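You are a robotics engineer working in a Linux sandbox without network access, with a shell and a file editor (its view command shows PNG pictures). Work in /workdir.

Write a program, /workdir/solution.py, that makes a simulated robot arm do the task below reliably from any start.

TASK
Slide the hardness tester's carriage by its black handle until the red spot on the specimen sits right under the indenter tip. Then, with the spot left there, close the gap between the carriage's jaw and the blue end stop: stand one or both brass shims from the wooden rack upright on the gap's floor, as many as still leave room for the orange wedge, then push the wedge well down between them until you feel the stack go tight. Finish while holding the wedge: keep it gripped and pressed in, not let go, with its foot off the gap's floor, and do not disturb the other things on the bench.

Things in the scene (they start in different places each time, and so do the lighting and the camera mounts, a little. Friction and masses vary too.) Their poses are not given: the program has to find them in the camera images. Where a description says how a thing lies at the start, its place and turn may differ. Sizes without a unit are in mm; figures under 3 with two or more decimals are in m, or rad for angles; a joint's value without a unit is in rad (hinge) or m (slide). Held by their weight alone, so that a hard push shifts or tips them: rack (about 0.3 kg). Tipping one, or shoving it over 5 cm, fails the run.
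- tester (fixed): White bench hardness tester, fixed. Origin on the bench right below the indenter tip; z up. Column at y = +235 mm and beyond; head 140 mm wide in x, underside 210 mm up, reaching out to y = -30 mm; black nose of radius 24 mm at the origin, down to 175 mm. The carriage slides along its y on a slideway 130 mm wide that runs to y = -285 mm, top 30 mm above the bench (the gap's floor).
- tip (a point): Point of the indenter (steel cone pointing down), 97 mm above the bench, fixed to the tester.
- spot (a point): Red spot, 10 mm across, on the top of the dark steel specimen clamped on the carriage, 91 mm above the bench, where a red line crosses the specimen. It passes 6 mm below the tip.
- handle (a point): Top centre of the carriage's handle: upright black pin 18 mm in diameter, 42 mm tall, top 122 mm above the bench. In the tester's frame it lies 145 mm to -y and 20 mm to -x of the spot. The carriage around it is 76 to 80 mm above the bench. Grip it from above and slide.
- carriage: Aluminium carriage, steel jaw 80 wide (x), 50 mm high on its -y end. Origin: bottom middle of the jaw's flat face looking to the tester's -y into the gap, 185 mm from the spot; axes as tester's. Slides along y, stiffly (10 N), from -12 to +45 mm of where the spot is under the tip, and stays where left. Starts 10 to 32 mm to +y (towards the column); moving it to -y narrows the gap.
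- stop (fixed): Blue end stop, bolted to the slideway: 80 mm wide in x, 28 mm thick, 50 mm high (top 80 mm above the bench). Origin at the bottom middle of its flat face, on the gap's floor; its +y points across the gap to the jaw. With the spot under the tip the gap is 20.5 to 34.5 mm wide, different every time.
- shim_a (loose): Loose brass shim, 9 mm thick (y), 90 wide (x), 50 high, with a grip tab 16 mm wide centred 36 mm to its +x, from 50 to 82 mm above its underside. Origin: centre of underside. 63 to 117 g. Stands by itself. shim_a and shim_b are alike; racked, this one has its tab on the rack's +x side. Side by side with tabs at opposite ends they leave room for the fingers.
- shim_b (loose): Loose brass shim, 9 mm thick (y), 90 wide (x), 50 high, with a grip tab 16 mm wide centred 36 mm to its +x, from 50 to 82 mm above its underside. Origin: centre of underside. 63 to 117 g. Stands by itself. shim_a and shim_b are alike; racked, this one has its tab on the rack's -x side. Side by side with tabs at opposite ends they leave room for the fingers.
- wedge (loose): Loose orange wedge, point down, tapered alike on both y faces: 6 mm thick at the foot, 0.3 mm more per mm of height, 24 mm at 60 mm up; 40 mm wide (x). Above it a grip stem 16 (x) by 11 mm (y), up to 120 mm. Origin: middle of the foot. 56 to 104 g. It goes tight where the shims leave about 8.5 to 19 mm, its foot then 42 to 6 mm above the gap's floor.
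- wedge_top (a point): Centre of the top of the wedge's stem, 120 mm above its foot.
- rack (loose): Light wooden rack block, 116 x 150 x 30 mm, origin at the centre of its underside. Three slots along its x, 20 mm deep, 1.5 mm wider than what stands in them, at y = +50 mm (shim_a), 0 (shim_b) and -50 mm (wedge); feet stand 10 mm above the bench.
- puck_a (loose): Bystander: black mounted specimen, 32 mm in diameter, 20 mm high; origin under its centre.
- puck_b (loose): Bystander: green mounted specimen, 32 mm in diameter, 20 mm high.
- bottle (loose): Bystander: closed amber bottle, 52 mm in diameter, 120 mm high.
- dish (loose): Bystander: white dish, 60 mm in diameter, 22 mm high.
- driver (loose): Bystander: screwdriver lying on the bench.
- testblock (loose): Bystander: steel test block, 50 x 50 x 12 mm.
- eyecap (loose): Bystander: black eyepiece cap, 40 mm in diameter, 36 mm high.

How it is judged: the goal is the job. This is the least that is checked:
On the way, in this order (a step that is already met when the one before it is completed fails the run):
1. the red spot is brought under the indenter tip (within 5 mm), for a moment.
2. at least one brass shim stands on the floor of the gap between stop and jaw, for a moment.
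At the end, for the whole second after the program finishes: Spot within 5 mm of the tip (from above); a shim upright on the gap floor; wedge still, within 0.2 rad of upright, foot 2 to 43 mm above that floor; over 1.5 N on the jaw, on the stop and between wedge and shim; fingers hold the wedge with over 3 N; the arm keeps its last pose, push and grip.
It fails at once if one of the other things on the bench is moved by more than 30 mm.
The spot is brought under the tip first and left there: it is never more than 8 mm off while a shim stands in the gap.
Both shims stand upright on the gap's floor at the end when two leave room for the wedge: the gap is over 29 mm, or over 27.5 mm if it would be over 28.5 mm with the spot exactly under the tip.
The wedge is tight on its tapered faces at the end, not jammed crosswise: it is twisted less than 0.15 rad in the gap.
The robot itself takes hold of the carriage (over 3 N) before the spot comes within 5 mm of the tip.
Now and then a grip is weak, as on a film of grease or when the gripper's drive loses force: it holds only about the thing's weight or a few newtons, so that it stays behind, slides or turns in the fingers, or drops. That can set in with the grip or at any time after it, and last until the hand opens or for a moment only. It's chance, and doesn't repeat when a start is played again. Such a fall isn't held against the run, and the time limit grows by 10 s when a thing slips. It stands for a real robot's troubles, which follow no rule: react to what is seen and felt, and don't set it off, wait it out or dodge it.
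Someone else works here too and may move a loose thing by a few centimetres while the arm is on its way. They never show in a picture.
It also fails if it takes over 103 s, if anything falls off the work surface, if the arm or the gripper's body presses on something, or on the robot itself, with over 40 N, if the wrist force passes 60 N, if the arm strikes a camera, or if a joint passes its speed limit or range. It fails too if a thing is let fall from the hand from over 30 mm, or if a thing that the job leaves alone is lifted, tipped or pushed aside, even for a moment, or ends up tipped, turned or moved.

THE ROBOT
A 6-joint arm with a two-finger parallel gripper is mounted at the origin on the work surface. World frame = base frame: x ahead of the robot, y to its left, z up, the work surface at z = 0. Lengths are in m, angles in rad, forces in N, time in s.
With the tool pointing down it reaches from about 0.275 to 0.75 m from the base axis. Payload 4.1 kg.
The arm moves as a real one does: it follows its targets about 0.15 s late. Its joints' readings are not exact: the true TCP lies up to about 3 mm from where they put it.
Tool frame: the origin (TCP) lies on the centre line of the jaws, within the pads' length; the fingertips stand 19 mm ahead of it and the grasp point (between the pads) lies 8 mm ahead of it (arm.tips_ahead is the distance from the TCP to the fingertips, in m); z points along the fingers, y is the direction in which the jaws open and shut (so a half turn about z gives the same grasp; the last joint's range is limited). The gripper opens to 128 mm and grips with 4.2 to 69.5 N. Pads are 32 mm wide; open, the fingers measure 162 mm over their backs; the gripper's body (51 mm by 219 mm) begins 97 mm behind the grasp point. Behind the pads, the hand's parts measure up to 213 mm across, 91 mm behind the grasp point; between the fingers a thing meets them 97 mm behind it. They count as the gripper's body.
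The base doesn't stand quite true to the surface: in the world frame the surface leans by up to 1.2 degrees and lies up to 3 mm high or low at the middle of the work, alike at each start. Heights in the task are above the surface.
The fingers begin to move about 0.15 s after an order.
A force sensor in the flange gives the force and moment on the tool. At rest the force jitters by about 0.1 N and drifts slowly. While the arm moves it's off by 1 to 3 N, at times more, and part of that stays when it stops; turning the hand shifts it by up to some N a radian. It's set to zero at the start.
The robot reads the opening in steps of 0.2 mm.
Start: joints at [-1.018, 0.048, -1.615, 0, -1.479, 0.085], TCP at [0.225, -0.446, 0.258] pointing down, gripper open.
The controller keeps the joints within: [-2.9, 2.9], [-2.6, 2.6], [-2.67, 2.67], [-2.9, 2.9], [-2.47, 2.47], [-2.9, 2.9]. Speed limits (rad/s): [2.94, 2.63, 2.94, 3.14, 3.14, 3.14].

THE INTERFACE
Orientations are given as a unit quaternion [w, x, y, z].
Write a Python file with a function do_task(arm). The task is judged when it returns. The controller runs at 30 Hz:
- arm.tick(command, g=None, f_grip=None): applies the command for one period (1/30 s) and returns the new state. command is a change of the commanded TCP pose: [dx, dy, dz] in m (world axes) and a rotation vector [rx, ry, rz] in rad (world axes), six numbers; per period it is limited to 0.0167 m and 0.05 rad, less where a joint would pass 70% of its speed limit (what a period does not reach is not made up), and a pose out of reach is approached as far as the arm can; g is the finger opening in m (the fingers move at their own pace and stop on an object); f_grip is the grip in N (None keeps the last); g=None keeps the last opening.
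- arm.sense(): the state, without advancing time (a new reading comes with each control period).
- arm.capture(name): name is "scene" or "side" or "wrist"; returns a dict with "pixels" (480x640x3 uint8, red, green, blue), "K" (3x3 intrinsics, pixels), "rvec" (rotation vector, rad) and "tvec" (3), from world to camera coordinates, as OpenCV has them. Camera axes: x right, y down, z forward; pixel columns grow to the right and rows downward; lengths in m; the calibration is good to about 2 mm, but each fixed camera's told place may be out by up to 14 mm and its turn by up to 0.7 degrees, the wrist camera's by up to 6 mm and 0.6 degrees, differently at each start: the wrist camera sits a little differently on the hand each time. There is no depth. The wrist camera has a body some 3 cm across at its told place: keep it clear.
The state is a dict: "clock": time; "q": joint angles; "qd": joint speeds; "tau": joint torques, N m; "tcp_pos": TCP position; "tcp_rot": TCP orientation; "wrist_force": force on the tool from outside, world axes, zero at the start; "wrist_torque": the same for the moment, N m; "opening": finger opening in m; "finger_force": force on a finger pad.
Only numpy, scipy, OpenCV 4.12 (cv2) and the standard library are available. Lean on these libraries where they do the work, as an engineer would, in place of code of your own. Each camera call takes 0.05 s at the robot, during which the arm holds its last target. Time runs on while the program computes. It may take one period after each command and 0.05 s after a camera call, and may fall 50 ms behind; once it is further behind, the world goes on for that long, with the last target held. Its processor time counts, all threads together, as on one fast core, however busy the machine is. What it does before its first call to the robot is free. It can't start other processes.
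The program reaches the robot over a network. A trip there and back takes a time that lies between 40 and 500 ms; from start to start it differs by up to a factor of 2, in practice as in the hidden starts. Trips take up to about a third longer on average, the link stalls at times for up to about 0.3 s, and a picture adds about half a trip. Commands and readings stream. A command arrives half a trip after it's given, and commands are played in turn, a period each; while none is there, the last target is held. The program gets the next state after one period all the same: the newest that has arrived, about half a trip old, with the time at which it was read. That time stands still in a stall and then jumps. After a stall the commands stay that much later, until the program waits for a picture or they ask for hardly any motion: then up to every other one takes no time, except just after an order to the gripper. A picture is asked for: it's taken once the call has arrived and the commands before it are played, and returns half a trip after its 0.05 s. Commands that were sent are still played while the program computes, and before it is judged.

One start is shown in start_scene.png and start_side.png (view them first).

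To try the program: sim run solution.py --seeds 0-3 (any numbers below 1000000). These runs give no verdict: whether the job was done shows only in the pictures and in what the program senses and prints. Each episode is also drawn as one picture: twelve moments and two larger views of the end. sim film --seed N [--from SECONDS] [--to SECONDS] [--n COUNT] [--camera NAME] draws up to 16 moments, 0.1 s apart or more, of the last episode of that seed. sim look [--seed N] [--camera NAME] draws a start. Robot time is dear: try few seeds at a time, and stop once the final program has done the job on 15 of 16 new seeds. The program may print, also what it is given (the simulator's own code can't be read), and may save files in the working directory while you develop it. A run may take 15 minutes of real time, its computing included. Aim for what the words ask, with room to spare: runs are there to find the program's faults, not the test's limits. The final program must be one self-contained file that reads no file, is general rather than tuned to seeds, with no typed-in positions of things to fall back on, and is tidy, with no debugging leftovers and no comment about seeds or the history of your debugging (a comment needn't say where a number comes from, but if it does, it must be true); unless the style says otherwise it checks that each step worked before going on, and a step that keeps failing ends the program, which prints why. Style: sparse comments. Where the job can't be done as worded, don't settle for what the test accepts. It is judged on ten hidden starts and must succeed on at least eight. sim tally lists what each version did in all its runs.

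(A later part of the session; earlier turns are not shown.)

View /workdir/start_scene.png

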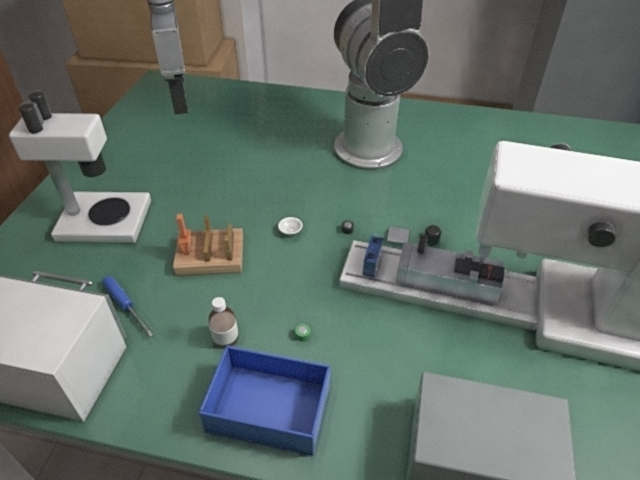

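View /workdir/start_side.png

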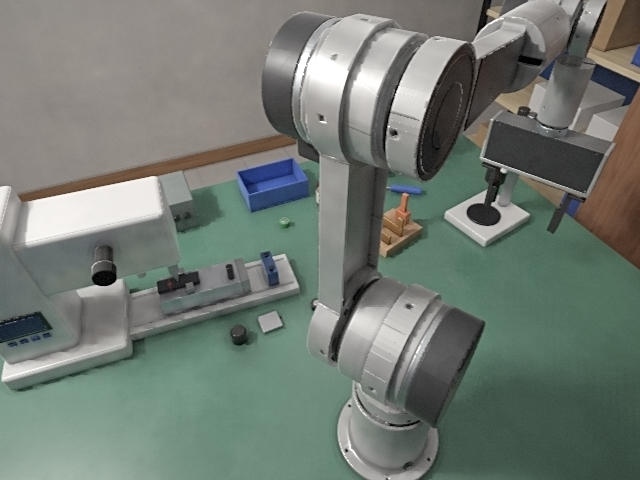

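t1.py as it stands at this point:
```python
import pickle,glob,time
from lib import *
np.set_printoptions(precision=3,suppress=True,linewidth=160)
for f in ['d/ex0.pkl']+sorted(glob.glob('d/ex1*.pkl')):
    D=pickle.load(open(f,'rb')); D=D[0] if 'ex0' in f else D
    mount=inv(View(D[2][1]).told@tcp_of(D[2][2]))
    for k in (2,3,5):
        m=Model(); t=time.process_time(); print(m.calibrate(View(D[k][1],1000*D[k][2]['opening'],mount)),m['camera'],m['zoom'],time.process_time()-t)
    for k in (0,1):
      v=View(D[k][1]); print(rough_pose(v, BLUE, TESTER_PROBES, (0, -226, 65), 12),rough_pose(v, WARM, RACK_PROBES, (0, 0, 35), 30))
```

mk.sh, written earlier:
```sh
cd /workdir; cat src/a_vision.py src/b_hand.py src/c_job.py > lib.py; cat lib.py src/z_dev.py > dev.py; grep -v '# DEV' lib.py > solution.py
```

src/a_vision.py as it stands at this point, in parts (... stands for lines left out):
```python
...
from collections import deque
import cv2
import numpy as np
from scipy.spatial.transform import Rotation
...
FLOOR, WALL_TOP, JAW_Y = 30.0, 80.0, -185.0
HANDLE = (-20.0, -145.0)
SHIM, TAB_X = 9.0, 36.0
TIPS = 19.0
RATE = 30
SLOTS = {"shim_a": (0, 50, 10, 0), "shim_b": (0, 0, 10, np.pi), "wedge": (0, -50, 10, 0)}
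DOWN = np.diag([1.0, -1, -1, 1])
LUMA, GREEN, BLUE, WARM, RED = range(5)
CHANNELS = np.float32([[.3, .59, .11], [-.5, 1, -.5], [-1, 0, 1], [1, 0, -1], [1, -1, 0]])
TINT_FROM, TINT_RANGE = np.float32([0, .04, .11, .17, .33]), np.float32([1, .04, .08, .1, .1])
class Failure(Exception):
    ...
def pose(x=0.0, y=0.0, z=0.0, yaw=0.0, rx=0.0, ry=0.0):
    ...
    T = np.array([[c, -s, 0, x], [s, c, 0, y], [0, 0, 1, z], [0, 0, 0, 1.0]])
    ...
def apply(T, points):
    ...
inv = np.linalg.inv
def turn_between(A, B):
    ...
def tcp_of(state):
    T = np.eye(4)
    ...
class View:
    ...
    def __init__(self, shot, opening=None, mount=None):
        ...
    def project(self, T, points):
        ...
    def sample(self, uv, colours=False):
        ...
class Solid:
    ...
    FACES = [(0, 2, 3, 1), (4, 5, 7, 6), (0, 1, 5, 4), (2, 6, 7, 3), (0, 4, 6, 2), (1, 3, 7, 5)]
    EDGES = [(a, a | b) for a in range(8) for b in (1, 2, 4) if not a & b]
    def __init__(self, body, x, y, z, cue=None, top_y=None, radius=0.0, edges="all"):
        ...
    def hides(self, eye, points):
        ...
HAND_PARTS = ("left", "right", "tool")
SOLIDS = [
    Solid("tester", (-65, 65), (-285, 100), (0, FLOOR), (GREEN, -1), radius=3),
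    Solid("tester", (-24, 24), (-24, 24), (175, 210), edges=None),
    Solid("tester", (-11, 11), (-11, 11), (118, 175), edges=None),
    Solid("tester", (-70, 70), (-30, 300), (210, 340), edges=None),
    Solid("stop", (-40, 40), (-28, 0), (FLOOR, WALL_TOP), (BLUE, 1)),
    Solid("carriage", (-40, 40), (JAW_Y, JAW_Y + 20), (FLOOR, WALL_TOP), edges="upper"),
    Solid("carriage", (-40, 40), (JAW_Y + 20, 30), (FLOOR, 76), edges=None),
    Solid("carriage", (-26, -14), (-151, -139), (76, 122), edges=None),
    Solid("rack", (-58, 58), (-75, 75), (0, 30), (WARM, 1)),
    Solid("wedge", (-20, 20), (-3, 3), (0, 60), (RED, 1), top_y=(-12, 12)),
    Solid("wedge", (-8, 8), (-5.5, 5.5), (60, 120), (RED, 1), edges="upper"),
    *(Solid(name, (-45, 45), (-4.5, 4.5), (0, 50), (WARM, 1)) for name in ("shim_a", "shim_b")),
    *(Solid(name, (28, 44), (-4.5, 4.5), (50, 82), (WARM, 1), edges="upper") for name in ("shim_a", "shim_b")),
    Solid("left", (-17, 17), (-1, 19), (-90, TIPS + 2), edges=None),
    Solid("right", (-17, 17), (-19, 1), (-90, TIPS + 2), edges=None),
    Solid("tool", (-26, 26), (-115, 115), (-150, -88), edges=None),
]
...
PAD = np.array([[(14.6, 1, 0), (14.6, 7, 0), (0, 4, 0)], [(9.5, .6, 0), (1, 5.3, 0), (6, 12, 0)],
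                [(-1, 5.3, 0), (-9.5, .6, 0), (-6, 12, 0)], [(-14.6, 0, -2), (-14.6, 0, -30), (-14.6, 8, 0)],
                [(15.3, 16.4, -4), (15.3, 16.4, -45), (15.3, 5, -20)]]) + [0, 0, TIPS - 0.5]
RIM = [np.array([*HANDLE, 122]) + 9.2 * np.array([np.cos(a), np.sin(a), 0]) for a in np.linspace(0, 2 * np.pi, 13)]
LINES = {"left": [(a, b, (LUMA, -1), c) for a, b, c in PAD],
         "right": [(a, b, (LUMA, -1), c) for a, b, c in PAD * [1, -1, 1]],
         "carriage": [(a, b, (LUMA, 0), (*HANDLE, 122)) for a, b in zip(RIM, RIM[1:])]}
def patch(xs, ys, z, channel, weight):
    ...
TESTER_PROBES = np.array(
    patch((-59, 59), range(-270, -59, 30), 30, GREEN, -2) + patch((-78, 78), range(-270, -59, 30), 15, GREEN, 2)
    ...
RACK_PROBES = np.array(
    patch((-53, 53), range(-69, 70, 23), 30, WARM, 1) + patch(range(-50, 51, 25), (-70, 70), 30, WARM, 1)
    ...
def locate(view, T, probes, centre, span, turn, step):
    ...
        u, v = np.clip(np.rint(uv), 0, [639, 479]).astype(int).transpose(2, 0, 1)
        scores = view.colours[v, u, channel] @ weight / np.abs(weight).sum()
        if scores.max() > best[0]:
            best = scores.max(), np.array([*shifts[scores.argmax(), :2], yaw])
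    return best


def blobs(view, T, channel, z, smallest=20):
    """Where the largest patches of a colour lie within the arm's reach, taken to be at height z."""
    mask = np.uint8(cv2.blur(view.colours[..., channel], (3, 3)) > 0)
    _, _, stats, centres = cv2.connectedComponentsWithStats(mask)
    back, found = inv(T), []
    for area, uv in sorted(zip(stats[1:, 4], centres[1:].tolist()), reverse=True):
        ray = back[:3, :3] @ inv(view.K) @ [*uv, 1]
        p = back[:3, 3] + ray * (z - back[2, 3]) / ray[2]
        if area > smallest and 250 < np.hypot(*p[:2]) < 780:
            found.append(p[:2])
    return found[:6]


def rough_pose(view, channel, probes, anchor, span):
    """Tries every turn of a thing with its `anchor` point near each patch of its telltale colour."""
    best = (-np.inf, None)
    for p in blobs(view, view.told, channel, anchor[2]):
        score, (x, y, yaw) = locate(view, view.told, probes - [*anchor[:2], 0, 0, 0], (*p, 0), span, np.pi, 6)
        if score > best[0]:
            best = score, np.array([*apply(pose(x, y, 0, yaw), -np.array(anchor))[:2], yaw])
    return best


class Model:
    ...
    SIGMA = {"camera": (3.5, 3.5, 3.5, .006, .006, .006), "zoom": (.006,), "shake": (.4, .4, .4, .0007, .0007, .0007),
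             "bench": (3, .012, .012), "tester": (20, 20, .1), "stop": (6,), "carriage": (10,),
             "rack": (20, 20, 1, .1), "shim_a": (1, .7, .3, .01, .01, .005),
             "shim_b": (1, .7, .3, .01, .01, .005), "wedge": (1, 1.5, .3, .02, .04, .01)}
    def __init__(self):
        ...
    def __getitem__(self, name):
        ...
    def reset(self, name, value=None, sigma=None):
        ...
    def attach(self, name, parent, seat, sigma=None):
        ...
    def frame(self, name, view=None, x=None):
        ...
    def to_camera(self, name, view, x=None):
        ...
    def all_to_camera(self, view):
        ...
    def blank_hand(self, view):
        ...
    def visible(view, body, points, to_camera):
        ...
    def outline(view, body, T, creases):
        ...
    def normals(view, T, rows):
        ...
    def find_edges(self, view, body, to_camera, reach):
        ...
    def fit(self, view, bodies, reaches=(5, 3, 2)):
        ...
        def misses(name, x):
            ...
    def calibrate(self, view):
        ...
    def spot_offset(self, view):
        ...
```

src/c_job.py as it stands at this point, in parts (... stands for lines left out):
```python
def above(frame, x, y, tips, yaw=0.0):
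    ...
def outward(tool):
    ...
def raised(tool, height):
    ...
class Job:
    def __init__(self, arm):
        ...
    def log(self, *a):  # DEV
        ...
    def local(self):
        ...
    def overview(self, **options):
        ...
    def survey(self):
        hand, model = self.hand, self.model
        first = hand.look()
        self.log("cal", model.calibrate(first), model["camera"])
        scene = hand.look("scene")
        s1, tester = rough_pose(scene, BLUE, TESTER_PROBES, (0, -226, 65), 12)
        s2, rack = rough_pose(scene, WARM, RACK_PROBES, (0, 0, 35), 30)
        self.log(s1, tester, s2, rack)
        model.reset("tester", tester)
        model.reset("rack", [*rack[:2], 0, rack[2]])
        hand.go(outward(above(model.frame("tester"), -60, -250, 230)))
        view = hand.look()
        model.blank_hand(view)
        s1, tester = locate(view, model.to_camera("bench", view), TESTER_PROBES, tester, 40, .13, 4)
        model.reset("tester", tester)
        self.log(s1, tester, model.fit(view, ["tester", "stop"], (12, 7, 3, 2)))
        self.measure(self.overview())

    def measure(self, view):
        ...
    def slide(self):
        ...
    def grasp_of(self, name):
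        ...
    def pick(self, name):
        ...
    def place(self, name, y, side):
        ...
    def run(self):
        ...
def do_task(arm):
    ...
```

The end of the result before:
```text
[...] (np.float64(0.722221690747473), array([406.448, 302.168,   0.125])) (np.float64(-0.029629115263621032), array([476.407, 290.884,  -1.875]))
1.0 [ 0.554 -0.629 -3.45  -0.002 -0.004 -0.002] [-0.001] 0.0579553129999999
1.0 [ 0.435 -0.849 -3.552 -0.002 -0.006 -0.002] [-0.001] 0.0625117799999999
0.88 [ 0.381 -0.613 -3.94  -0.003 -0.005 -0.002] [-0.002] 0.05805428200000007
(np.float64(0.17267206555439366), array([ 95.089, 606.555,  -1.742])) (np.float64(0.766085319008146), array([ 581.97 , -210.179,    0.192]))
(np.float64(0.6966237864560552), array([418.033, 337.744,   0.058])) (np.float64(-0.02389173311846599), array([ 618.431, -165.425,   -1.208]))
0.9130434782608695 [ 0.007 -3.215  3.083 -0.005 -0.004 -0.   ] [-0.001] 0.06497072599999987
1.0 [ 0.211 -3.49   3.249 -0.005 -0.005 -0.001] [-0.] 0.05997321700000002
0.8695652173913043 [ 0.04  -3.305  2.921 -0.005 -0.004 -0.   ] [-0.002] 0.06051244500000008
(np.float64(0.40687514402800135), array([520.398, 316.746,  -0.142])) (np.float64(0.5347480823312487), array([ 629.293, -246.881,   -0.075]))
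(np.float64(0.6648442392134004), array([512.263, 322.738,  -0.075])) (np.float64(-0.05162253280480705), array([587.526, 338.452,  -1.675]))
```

```bash
cd /workdir; python3 - <<'E'
s=open('src/a_vision.py').read()
a=s.index("def blobs(");b=s.index("def rough_pose")
s=s[:a]+'''def blobs(view, T, channel, z):
    """Where the largest patches of a colour lie within the arm's reach, taken to be at height z."""
    colour, back, found = cv2.blur(view.colours[..., channel], (3, 3)), inv(T), []
    for level in (.9, 0):
        _, _, stats, centres = cv2.connectedComponentsWithStats(np.uint8(colour > level))
        for area, uv in sorted(zip(stats[1:, 4], centres[1:].tolist()), reverse=True)[:30]:
            ray = back[:3, :3] @ inv(view.K) @ [*uv, 1]
            p = (back[:3, 3] + ray * (z - back[2, 3]) / ray[2])[:2]
            if area > 20 and 250 < np.hypot(*p) < 780 and all(np.linalg.norm(p - q) > 8 for q in found):
                found.append(p)
    return found[:6]


'''+s[b:]
open('src/a_vision.py','w').write(s)
s=open('src/c_job.py').read()
s=s.replace('s1, tester = rough_pose(scene, BLUE, TESTER_PROBES, (0, -226, 65), 12)','s1, tester = max((rough_pose(v, BLUE, TESTER_PROBES, (0, -226, 65), 12) for v in (scene, hand.look("side"))), key=lambda r: r[0])')
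open('src/c_job.py','w').write(s)
E
sh mk.sh; python3 t1.py | grep float64; sim run dev.py --seeds 3
```

```text
(np.float64(0.6578326208723916), array([436.85 , 251.504,  -0.142])) (np.float64(0.5966046732380277), array([ 432.51 , -249.826,   -0.142]))
(np.float64(0.6213063680256405), array([440.479, 257.699,  -0.142])) (np.float64(0.4214182838939486), array([ 433.478, -269.507,   -1.808]))
(np.float64(0.6730168574593134), array([434.537, 301.954,   0.125])) (np.float64(0.6243723385390781), array([ 587.691, -237.066,   -0.208]))
(np.float64(0.7158634004493555), array([409.975, 300.931,   0.125])) (np.float64(-0.029629115263621032), array([476.407, 290.884,  -1.875]))
(np.float64(0.6604141748717262), array([435.449, 338.216,  -0.008])) (np.float64(0.766085319008146), array([ 582.333, -210.081,    0.192]))
(np.float64(0.7081841354051398), array([420.701, 337.431,   0.058])) (np.float64(-0.02389173311846599), array([ 618.431, -165.425,   -1.208]))
(np.float64(0.40687514402800135), array([520.398, 316.746,  -0.142])) (np.float64(0.5425814931733268), array([ 628.886, -248.174,   -0.008]))
(np.float64(0.6903323555986086), array([509.519, 322.995,  -0.075])) (np.float64(-0.05162253280480705), array([587.526, 338.452,  -1.675]))
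seed 3: ran (70.21 s, 1.18 s of it while the program computed)
  peaks (forces smoothed over 0.04 s; joint_speed as a share of its limit): {'wrist_N': 24.63, 'joint_speed': 0.43}
  printed:
    [0.2] cal 1.0 [ 0.508 -0.646 -3.452 -0.002 -0.004 -0.002]
    [0.7] 0.71 [420.859 337.412   0.058] 0.765 [ 582.305 -210.126    0.192]
    [4.1] 1.0 [420.859 341.412   0.017] {'tester': 0.88, 'stop': 1.0}
    [5.5] spot 25.475 [26.116] [-213.794] {'carriage': 0.8} [419.694 336.159   0.022] [-0.437 -0.003 -0.001] [ 0.517 -0.921 -3.047 -0.002 -0.006 -0.002] [0.001]
    [8.4] {'tester': 0.96, 'stop': 0.9, 'carriage': 0.74} [26.805] [-213.644] [ 1.778 -0.17  -3.216 -0.002 -0.002 -0.008]
    [9.6] before [ -19.923 -118.725  111.545] [ 0.12  -0.901 -0.251]
    [10.3] grip 16.836 60.015 [ -18.906 -118.474  111.898] [ 2.192 -0.249 -1.311]
    [13.8] slid 16.836 60.017 [ -18.997 -142.547  111.82 ] [2.94  9.587 1.288]
    [14.3] slid 16.836 60.016 [ -18.985 -142.546  111.831] [2.982 9.755 1.249]
    [18.0] spot 1.788 [2.253] [-213.714] {'carriage': 0.79} [418.508 334.939   0.024] [-0.887 -0.009  0.003] [ 1.731 -0.101 -3.014 -0.002 -0.002 -0.008] [0.003]
    [18.0] gap 30.967
    [20.6] shim_a 0.514 [ 567.305 -215.126    0.281] {'rack': 1.0, 'shim_a': 0.53, 'shim_b': 0.5, 'wedge': 0.88} [ 568.028 -211.853    0.189    0.186] [ 0.063  0.666 -0.002  0.005 -0.006  0.   ]
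    [21.9] shim_a 0.646 [ 568.028 -216.853    0.22 ] {'rack': 0.98, 'shim_a': 0.59, 'shim_b': 0.62, 'wedge': 0.86} [ 567.991 -211.88     0.121    0.183] [ 0.073  0.708 -0.012  0.005 -0.004 -0.001]
    [23.4] before [ 0.513 -0.503  0.888] [-0.375 -0.629 -0.852]
    [24.0] grip 8.601 60.002 [ 0.768 -0.536  1.302] [-0.906  0.071  4.335]
    [28.0] {'tester': 0.76, 'stop': 1.0, 'carriage': 0.88, 'shim_a': 0.5} [-0.656  0.036  0.104  0.006 -0.005  0.003] 8.601
    [29.4] low [  36.032 -192.206  115.638] [-1.862 -0.449 -1.196]
    [30.4] floor True [  36.409 -192.217  111.662] [-1.207 -0.595  6.648]
    [32.4] wall True [  36.626 -187.822  113.757] [-0.651 -4.018 -1.644] [-209.267] [-186.813]
    [32.9] wall True [  36.571 -187.942  113.862] [-0.982 -2.157 -2.327]
    [35.7] {'tester': 0.93, 'stop': 0.98, 'carriage': 0.79, 'shim_a': 0.88} [   0.597 -187.976   30.   ] [-0.424 -1.108 -0.019 -0.03  -0.022 -0.   ] [-213.82] [2.601]
    [38.2] shim_b 0.822 [ 568.021 -211.852    0.161] {'rack': 1.0, 'shim_b': 0.66, 'wedge': 0.86} [ 567.354 -211.312    0.072    0.189] [ 0.395 -0.348  0.012 -0.003  0.003  0.   ]
    [39.7] before [ 0.78  -0.347  1.236] [-1.424 -0.531 -0.272]
    [40.4] grip 8.601 60.001 [ 0.605 -0.611  1.103] [-2.44  -0.237  6.085]
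    [44.5] {'tester': 0.93, 'stop': 1.0, 'carriage': 0.86, 'shim_b': 0.81} [ 0.314 -0.038 -0.381  0.     0.009 -0.001] 8.601
    [45.9] low [ -35.793 -205.174  115.691] [-1.018 -0.1   -1.258]
    [46.9] floor True [ -35.742 -205.175  111.837] [-2.263 -0.793  9.252]
    [48.8] wall True [ -35.509 -209.372  113.928] [-1.688  3.302 -1.883] [-209.304] [-186.971]
    [49.3] wall True [ -35.462 -209.506  114.063] [-1.249  7.53  -6.005]
    [51.5] {'tester': 0.93, 'stop': 1.0, 'carriage': 0.81, 'shim_a': 0.92, 'shim_b': 0.92} [   0.65  -209.361   30.   ] [ 0.873 -0.83  -0.037 -0.006  0.015  0.   ] [-213.821] [2.502]
    [54.3] wedge 0.878 [ 567.388 -211.346    0.167] {'rack': 0.98, 'wedge': 0.87} [ 566.68  -211.696    0.311    0.188] [-0.257  0.153  0.059  0.009 -0.003  0.001]
    [55.6] before [ 0.676 -0.255  0.939] [-2.16  -0.428 -0.801]
    [56.2] grip 10.614 59.967 [ 0.618 -0.643  1.17 ] [-1.663 -0.875  1.15 ]
    [60.6] -204.037 -193.472 {'tester': 0.87, 'stop': 0.89, 'carriage': 0.76, 'wedge': 0.74, 'shim_a': 0.67, 'shim_b': 0.71} [-0.201  0.149  0.02   0.002 -0.008 -0.002] 10.614
    [64.7] tight True [   0.505 -199.018  170.592] [-1.559  1.897  6.182]
    [65.7] tight True [   0.747 -199.209  170.111] [-3.61   3.277  5.843]
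    [66.6] tight True [   0.838 -199.189  170.034] [-4.51   3.115 13.659]
    [67.5] tight True [   1.101 -199.092  169.841] [-5.783  1.962 19.649]
    [68.5] tight True [   1.331 -198.975  169.078] [-5.128  2.402 21.664]
    d/run_2231765.pkl
seed 3 drawn, picture: /workdir/pics/film_5_3.png
1 run
```

View /workdir/pics/film_5_3.png

```bash
cd /workdir; cat > show.py <<'E'
import pickle,sys,glob,os,cv2,numpy as np
def load(f=None):
    f=f or max(glob.glob('d/run_*.pkl'),key=os.path.getmtime); return pickle.load(open(f,'rb'))
def draw(d,k=2,marks=True):
    im=cv2.resize(d[1]['pixels'][:370,:,::-1],None,fx=k,fy=k,interpolation=cv2.INTER_CUBIC)
    if d[4] and marks:
      for b,(rows,uv,n,sh,bu,al) in d[4][3].items():
        for p in al: cv2.circle(im,tuple(np.int32((p+.5)*k)),1,(255,0,0),-1)
        for p,s in zip(uv+n*(sh+bu)[:,None],sh): cv2.circle(im,tuple(np.int32((p+.5)*k)),1,(0,255,255) if abs(s)<.7 else (0,0,255),-1)
    cv2.putText(im,'%.1f'%d[2]['clock'],(int(170*k),int(100*k)),0,.8,(255,255,255),2)
    return im
if __name__=='__main__':
    L,D=load(sys.argv[1] if sys.argv[1]!='-' else None)
    print([(i,round(d[2]['clock'],1)) for i,d in enumerate(D)])
    I=[draw(D[int(i)],3)[200:1050,450:1410] if len(sys.argv)<7 else draw(D[int(i)],1) for i in sys.argv[2:]]
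    n=2 if len(I)<5 else 3
    while len(I)%n: I.append(I[0]*0)
    cv2.imwrite('m.png',np.vstack([np.hstack(I[i:i+n]) for i in range(0,len(I),n)]))
E
cat > plot.py <<'E'
import sys
from show import *
L,D=load(sys.argv[1] if sys.argv[1]!='-' else None)
np.set_printoptions(precision=2,suppress=True,linewidth=200)
p=np.array(D[0][2]['tcp_pos'])*1000
for i,(c,g,s) in enumerate(L):
    p=p+c[:3]*1000
    if float(sys.argv[2])<s['clock']<float(sys.argv[3]) and i%int(sys.argv[4])==0: print('%.2f'%s['clock'],p,s['tcp_pos']*1000,s['wrist_force'],s['wrist_torque'],'%.1f %.1f'%(s['opening']*1000,s['finger_force']))
E
python3 show.py - 9 10 12 15; python3 plot.py - 63.8 69 3;echo; python3 plot.py - 45.9 49.8 3
```

View /workdir/m.png

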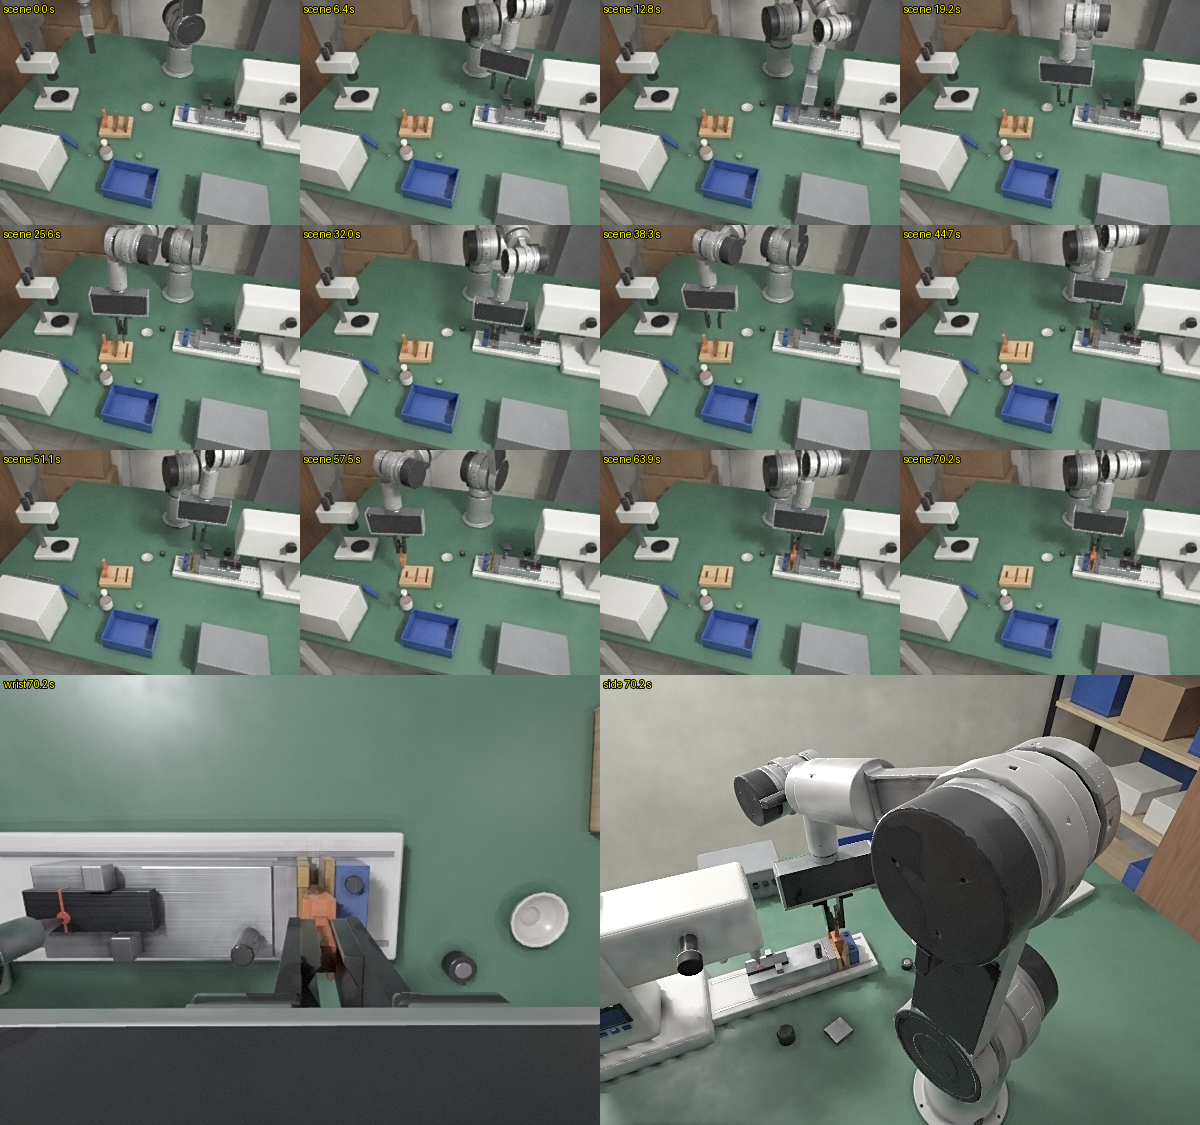

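```text
[(0, 0.2), (1, 0.5), (2, 0.7), (3, 4.1), (4, 5.5), (5, 8.4), (6, 18.0), (7, 20.6), (8, 21.9), (9, 28.0), (10, 35.7), (11, 38.2), (12, 44.5), (13, 51.5), (14, 54.3), (15, 60.6), (16, 68.8)]
63.83 [423.93 137.87 172.64] [424.17 137.44 175.44] [-1.55  0.09 -0.85] [ 0.01  0.03 -0.02] 10.6 60.0
63.92 [423.93 137.86 171.84] [424.16 137.44 174.69] [-1.14 -0.13 -1.57] [ 0.04  0.04 -0.01] 10.6 60.0
64.03 [423.93 137.85 171.04] [424.17 137.43 173.84] [-1.72 -0.53 -2.04] [ 0.05  0.04 -0.01] 10.6 60.0
64.12 [423.93 137.85 170.24] [424.17 137.42 173.04] [-0.86 -0.25 -1.55] [ 0.05  0.03 -0.  ] 10.6 60.0
64.22 [423.92 137.84 169.44] [424.18 137.44 172.25] [-1.16 -0.1  -0.61] [ 0.15  0.02 -0.  ] 10.6 60.0
64.33 [423.92 137.83 168.64] [424.24 137.46 171.5 ] [-0.93  0.19 -0.61] [ 0.26  0.04 -0.  ] 10.6 60.0
64.42 [423.92 137.82 167.84] [424.27 137.48 170.79] [-1.05  0.34  0.01] [0.37 0.03 0.  ] 10.6 60.0
64.51 [423.91 137.81 167.04] [424.3  137.51 170.1 ] [-1.12  0.91  0.45] [0.49 0.05 0.  ] 10.6 60.0
64.61 [423.91 137.8  166.24] [424.33 137.53 169.34] [-1.34  1.64  1.39] [0.63 0.04 0.01] 10.6 60.0
64.72 [423.91 137.79 165.44] [424.4  137.57 168.62] [-1.56  2.02  6.32] [0.63 0.17 0.02] 10.6 60.0
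64.83 [424.38 137.58 167.87] [424.56 137.62 168.22] [-3.01  1.34 12.08] [0.49 0.44 0.02] 10.6 60.0
64.92 [424.38 137.57 167.62] [424.68 137.67 167.95] [-3.41  0.93 17.17] [0.35 0.63 0.03] 10.6 60.0
65.02 [424.38 137.57 167.62] [424.66 137.5  168.03] [-3.62  2.28  3.35] [0.78 0.5  0.04] 10.6 60.0
65.12 [424.38 137.57 167.62] [424.67 137.36 168.02] [-3.6   3.36  6.39] [1.1  0.48 0.03] 10.6 60.0
65.22 [424.38 137.57 167.62] [424.68 137.36 168.02] [-3.4   3.4   5.74] [1.09 0.53 0.03] 10.6 60.0
65.26 [424.38 137.57 167.62] [424.69 137.36 168.03] [-3.71  3.1   5.9 ] [1.12 0.52 0.03] 10.6 60.0
65.42 [424.38 137.57 167.62] [424.68 137.36 168.02] [-3.72  3.18  5.86] [1.11 0.52 0.02] 10.6 60.0
65.53 [424.38 137.57 167.62] [424.7  137.37 168.04] [-3.68  3.24  5.98] [1.1  0.51 0.02] 10.6 60.0
65.62 [424.38 137.57 167.62] [424.71 137.36 168.04] [-3.49  3.22  5.74] [1.12 0.52 0.03] 10.6 60.0
65.72 [424.38 137.57 167.37] [424.69 137.37 168.02] [-3.49  3.31  5.92] [1.09 0.53 0.02] 10.6 60.0
65.82 [424.38 137.56 166.62] [424.71 137.37 168.04] [-3.77  3.33  5.95] [1.12 0.54 0.03] 10.6 60.0
65.92 [424.38 137.56 166.62] [424.69 137.36 168.02] [-3.5   3.21  5.87] [1.12 0.51 0.02] 10.6 60.0
66.02 [424.38 137.56 166.62] [424.71 137.37 167.99] [-3.52  3.22 10.44] [1.13 0.56 0.03] 10.6 60.0
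66.12 [424.38 137.56 166.62] [424.76 137.38 167.95] [-4.36  3.04 13.53] [1.07 0.7  0.03] 10.6 60.0
66.22 [424.38 137.56 166.62] [424.78 137.39 167.96] [-4.27  3.19 13.7 ] [1.04 0.74 0.02] 10.6 60.0
66.33 [424.38 137.56 166.62] [424.77 137.38 167.95] [-4.5   3.23 13.61] [1.04 0.75 0.03] 10.6 60.0
66.42 [424.38 137.56 166.62] [424.78 137.39 167.95] [-4.44  3.27 13.65] [1.05 0.74 0.03] 10.6 60.0
66.52 [424.38 137.56 166.62] [424.77 137.39 167.94] [-4.69  3.16 13.61] [1.02 0.76 0.03] 10.6 60.0
66.62 [424.38 137.56 166.62] [424.78 137.39 167.95] [-4.54  3.01 13.8 ] [1.03 0.76 0.04] 10.6 60.0
66.72 [424.38 137.55 165.62] [424.78 137.4  167.94] [-4.63  3.21 13.74] [1.03 0.76 0.03] 10.6 60.0
66.82 [424.38 137.55 165.62] [424.79 137.4  167.96] [-4.59  3.17 13.61] [1.05 0.77 0.03] 10.6 60.0
66.92 [424.38 137.55 165.62] [424.89 137.44 167.91] [-5.45  2.65 15.82] [0.88 1.08 0.03] 10.6 60.0
67.02 [424.38 137.55 165.62] [425.   137.49 167.8 ] [-5.48  2.28 18.58] [0.79 1.15 0.03] 10.6 60.0
67.12 [424.38 137.55 165.62] [425.02 137.5  167.77] [-5.89  2.17 19.59] [0.76 1.25 0.03] 10.6 60.0
67.22 [424.38 137.55 165.62] [425.05 137.49 167.77] [-5.9   2.28 19.83] [0.76 1.27 0.02] 10.6 60.0
67.33 [424.38 137.55 165.62] [425.04 137.49 167.77] [-6.03  2.17 19.75] [0.76 1.27 0.03] 10.6 60.0
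67.42 [424.38 137.55 165.62] [425.03 137.5  167.76] [-6.14  2.19 19.75] [0.74 1.28 0.03] 10.6 60.0
67.46 [424.38 137.55 165.62] [425.04 137.5  167.76] [-5.78  1.96 19.65] [0.74 1.28 0.02] 10.6 60.0
67.46 [424.37 137.54 164.87] [425.04 137.5  167.76] [-5.78  1.96 19.65] [0.74 1.28 0.02] 10.6 60.0
67.72 [424.37 137.54 164.62] [425.04 137.51 167.77] [-5.86  1.98 19.63] [0.74 1.27 0.04] 10.6 60.0
67.83 [424.37 137.54 164.62] [425.04 137.5  167.76] [-6.08  2.19 19.91] [0.74 1.26 0.01] 10.6 60.0
67.91 [424.37 137.54 164.62] [425.03 137.5  167.75] [-5.94  1.95 18.95] [0.7  1.28 0.02] 10.6 60.0
68.02 [424.37 137.54 164.62] [425.18 137.55 167.44] [-5.69  2.23 21.58] [0.66 1.29 0.04] 10.6 60.0
68.12 [424.37 137.54 164.62] [425.21 137.58 167.04] [-5.37  2.71 21.26] [0.75 1.16 0.02] 10.6 60.0
68.21 [424.37 137.54 164.62] [425.25 137.59 167.  ] [-5.08  2.65 21.6 ] [0.73 1.18 0.03] 10.6 60.0
68.32 [424.37 137.54 164.62] [425.27 137.6  166.99] [-5.17  2.41 21.54] [0.71 1.18 0.03] 10.6 60.0
68.42 [424.37 137.54 164.62] [425.25 137.59 166.98] [-5.11  2.34 21.66] [0.71 1.2  0.03] 10.6 60.0

45.92 [387.87 130.44 113.24] [388.1  129.98 113.94] [-1.03 -0.04 -1.55] [ 0.02  0.06 -0.01] 8.6 60.0
46.02 [387.86 130.43 112.64] [388.27 130.05 113.94] [-0.97 -0.28 -1.61] [ 0.02  0.06 -0.01] 8.6 60.0
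46.12 [387.86 130.42 112.04] [388.32 130.06 113.95] [-1.15 -0.47 -1.65] [ 0.01  0.05 -0.  ] 8.6 60.0
46.21 [387.86 130.42 111.44] [388.41 130.11 113.91] [-1.13 -0.38 -1.59] [-0.    0.05 -0.01] 8.6 60.0
46.32 [387.86 130.41 110.84] [388.5  130.15 113.63] [-1.27 -0.26 -1.8 ] [0.02 0.06 0.  ] 8.6 60.0
46.42 [387.86 130.41 110.24] [388.41 130.1  113.12] [-0.71 -0.4  -1.29] [0.01 0.05 0.01] 8.6 60.0
46.52 [387.85 130.4  109.64] [388.3  130.03 112.38] [-1.09 -0.7  -1.91] [0.01 0.04 0.01] 8.6 60.0
46.61 [387.85 130.39 109.04] [388.19 129.99 111.6 ] [-0.63 -0.4  -1.62] [ 0.01  0.04 -0.  ] 8.6 60.0
46.72 [387.85 130.39 108.44] [388.11 129.96 110.79] [-1.02 -0.65 -1.02] [ 0.    0.06 -0.01] 8.6 60.0
46.83 [387.85 130.38 107.84] [388.11 129.93 110.12] [-1.04 -0.69  2.72] [-0.02  0.11 -0.01] 8.6 60.0
46.92 [388.11 129.96 110.3 ] [388.13 129.92 110.08] [-3.64 -0.76 14.7 ] [-0.07  0.75 -0.01] 8.6 60.0
47.02 [388.11 129.97 111.58] [388.16 129.93 110.07] [-6.61 -0.87 19.97] [-0.1   1.4  -0.04] 8.6 60.0
47.12 [388.11 129.97 111.58] [388.15 129.88 110.07] [-6.55 -0.49 17.91] [ 0.04  1.4  -0.03] 8.6 60.0
47.23 [388.11 129.97 111.58] [388.27 129.61 110.25] [-0.45 -0.6  -1.61] [ 0.    0.02 -0.01] 8.6 60.0
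47.33 [388.11 129.97 111.58] [387.89 129.28 110.81] [-1.35 -1.2  -2.06] [-0.03  0.06 -0.  ] 8.6 60.0
47.42 [388.11 129.97 111.58] [388.18 129.39 111.51] [-1.5  -0.12 -1.73] [-0.    0.06 -0.01] 8.6 60.0
47.52 [388.11 129.97 111.58] [388.35 129.46 111.88] [-1.45 -0.41 -1.86] [ 0.01  0.07 -0.02] 8.6 60.0
47.61 [388.11 129.97 111.58] [388.34 129.48 111.96] [-1.43 -0.57 -1.79] [-0.02  0.06 -0.01] 8.6 60.0
47.71 [388.12 129.64 111.59] [388.3  129.43 111.96] [-1.44 -0.59 -1.76] [-0.    0.07 -0.01] 8.6 60.0
47.83 [388.14 129.14 111.59] [388.3  129.45 112.01] [-1.25 -0.72 -1.77] [ 0.    0.05 -0.02] 8.6 60.0
47.92 [388.15 128.64 111.6 ] [388.34 129.44 112.06] [-1.17 -0.43 -1.74] [ 0.    0.05 -0.03] 8.6 60.0
48.02 [388.16 128.14 111.6 ] [388.47 129.23 112.19] [-1.14 -0.62 -2.13] [ 0.01  0.06 -0.02] 8.6 60.0
48.12 [388.17 127.64 111.61] [388.7  128.78 112.4 ] [-1.66 -0.37 -1.88] [0.   0.06 0.  ] 8.6 60.0
48.22 [388.18 127.14 111.61] [388.89 128.37 112.58] [-1.31 -0.21 -2.  ] [0.02 0.06 0.  ] 8.6 60.0
48.33 [388.2  126.64 111.62] [388.78 127.76 112.48] [-0.88  0.19 -1.91] [0.01 0.05 0.  ] 8.6 60.0
48.42 [388.21 126.14 111.62] [388.57 127.21 112.28] [-0.78  0.37 -1.54] [ 0.03  0.05 -0.  ] 8.6 60.0
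48.52 [388.22 125.64 111.63] [388.47 126.65 112.19] [-1.27  0.97 -1.61] [0.02 0.06 0.  ] 8.6 60.0
48.61 [388.23 125.14 111.63] [388.47 126.21 112.18] [-1.32  0.97 -1.54] [ 0.03  0.05 -0.  ] 8.6 60.0
48.73 [388.25 124.64 111.64] [388.51 125.81 112.23] [-1.92  3.28 -1.8 ] [ 0.82  0.11 -0.  ] 8.6 60.0
48.83 [388.5  125.82 112.22] [388.47 125.7  112.23] [-0.31  6.55 -3.85] [ 1.56 -0.17  0.01] 8.6 60.0
48.92 [388.5  125.82 112.22] [388.48 125.62 112.24] [-1.23  8.87 -3.45] [ 2.05 -0.05  0.04] 8.6 60.0
49.01 [388.5  125.82 112.22] [388.48 125.62 112.26] [-0.4   8.3  -5.24] [ 1.98 -0.2   0.04] 8.6 60.0
49.12 [388.5  125.82 112.22] [388.51 125.64 112.3 ] [-1.39  7.66 -6.08] [1.85 0.1  0.02] 8.6 60.0
49.21 [388.5  125.82 112.22] [388.53 125.63 112.34] [-1.18  7.52 -6.15] [1.86 0.08 0.04] 8.6 60.0
49.30 [388.5  125.82 112.22] [388.51 125.63 112.34] [-1.25  7.35 -5.76] [1.85 0.08 0.03] 8.6 60.0
49.42 [388.5  125.82 112.22] [388.52 125.64 112.35] [-1.25  7.23 -5.96] [1.84 0.07 0.02] 8.6 60.0
49.50 [388.5  125.82 112.22] [388.51 125.64 112.35] [-1.29  7.32 -5.73] [1.84 0.07 0.02] 8.6 60.0
49.61 [388.5  125.82 112.22] [388.28 125.15 112.43] [-1.62  0.04 -0.18] [-0.01  0.05  0.  ] 13.2 0.0
49.70 [388.5  125.82 112.22] [388.33 124.95 112.63] [-1.48  0.3  -0.34] [ 0.01  0.03 -0.01] 22.3 0.0
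```

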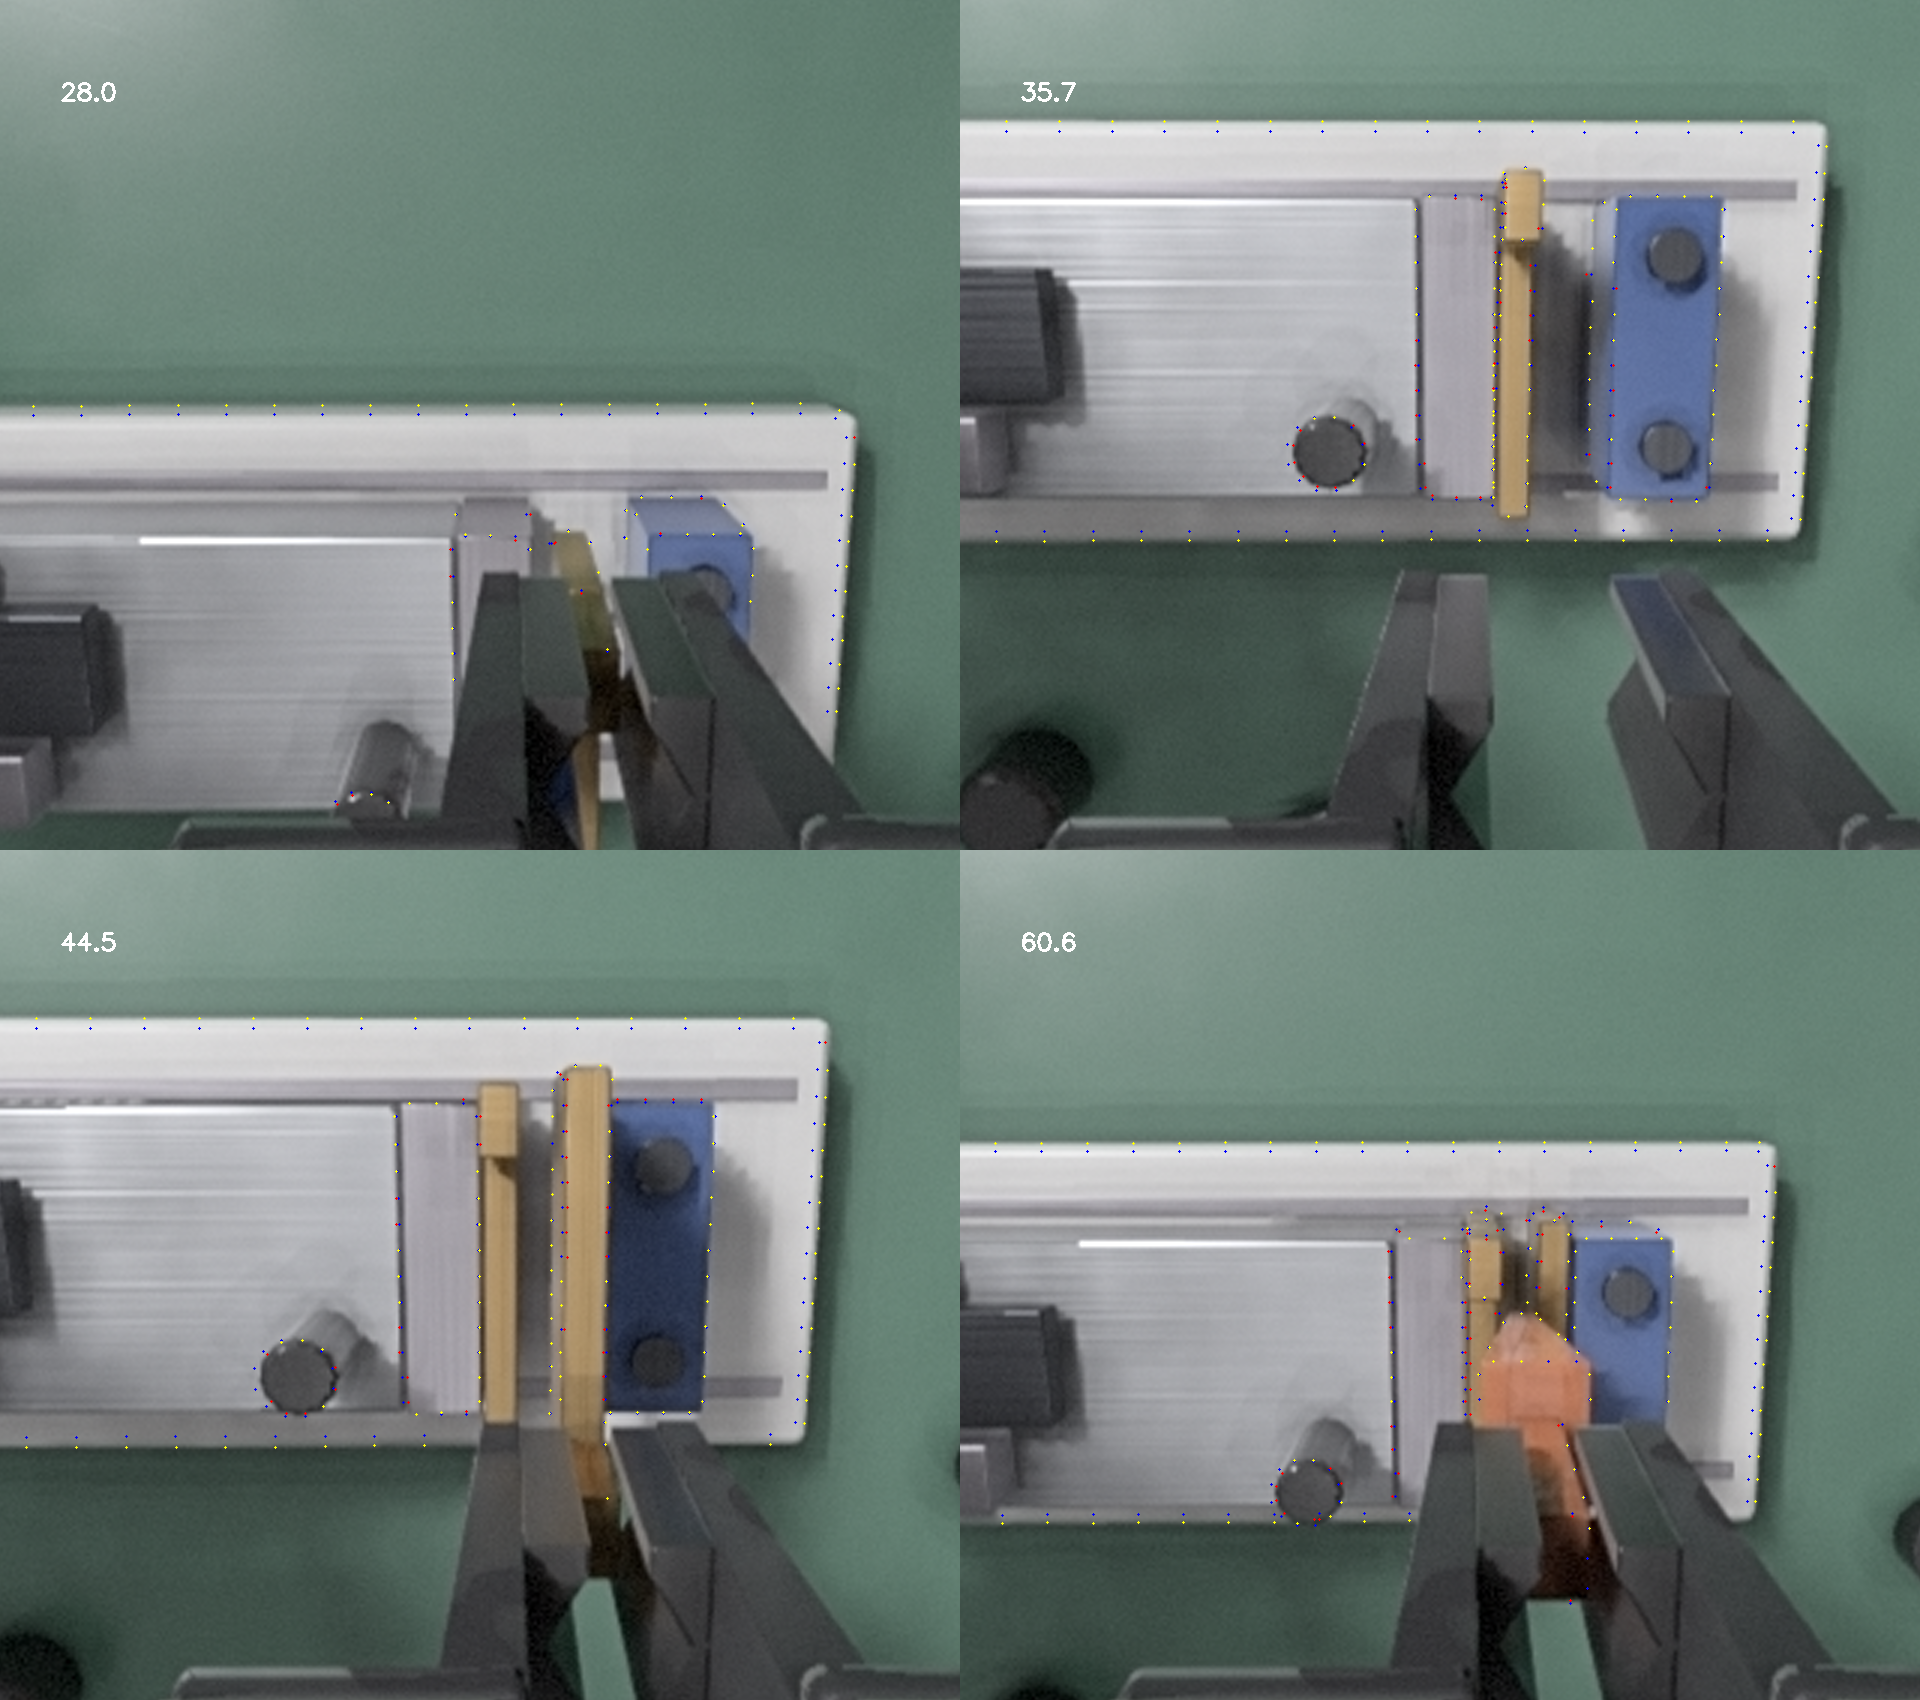

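```bash
cd /workdir; cat > t2.py <<'E'
from show import *
from lib import *
np.set_printoptions(precision=2,suppress=True,linewidth=200)
L,D=load()
for i in (4,5,6,9,10,12,13,15):
    rows,uv,n,sh,bu,al=D[i][4][3]['carriage']; c=D[i][4][0][Model().at['carriage']]
    o={}
    for nm,k in dict(front=(rows[:,1]==-185)&(rows[:,2]==80),back=(rows[:,1]==-165)&(rows[:,2]==80)).items(): o[nm]=(int(k.sum()),round(float(np.median(sh[k])),2) if k.any() else None)
    k=rows[:,2]==122
    if k.sum()>5: o['rim']=np.linalg.lstsq(np.c_[n[k],np.ones(k.sum())],sh[k],rcond=None)[0]
    print(i,c,o)
P=[D[7][1],D[9][1],D[15][1]]+[pickle.load(open(f'd/ex1_{k}.pkl','rb'))[j][1] for k,j in((0,4),(0,6),(2,6))]+[pickle.load(open('d/ex0.pkl','rb'))[0][j][1] for j in (4,5)]
R=[]
for c in P:
    v=View(c); im=np.float32(c['pixels']); y=(im@[-.7,1.7,-1])/(v.image[...,0]+20)
    b=np.minimum(v.colours[...,WARM],np.clip((y-.12)/.08,-1,1))
    R.append(np.hstack([c['pixels'][:300,200:,::-1],np.uint8(127+127*np.dstack([v.colours[...,WARM],b,v.colours[...,RED]]))[:300,200:]]))
cv2.imwrite('m.png',np.hstack([np.vstack(R[:4]),np.vstack(R[4:])]))
E
python3 t2.py
```

View /workdir/m.png

```text
4 [26.12] {'front': (12, 0.08), 'back': (12, 0.56), 'rim': array([ 1.71, -0.15, -0.75])}
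5 [26.8] {'front': (13, 0.0), 'back': (13, 0.8), 'rim': array([-0.16, -1.11, -0.16])}
6 [2.25] {'front': (12, 0.05), 'back': (12, 0.79), 'rim': array([ 1.11, -0.4 , -0.76])}
9 [2.69] {'front': (1, 0.53), 'back': (6, 0.46)}
10 [2.6] {'front': (12, 0.06), 'back': (12, 0.62), 'rim': array([ 1.46, -0.49, -0.72])}
12 [2.53] {'front': (12, 0.42), 'back': (12, 0.58), 'rim': array([ 1.63, -0.4 , -0.64])}
13 [2.5] {'front': (12, 0.38), 'back': (12, 0.55), 'rim': array([ 1.5 , -0.48, -0.75])}
15 [2.51] {'front': (7, 0.76), 'back': (11, 0.85), 'rim': array([ 1.18, -0.57, -0.54])}
```

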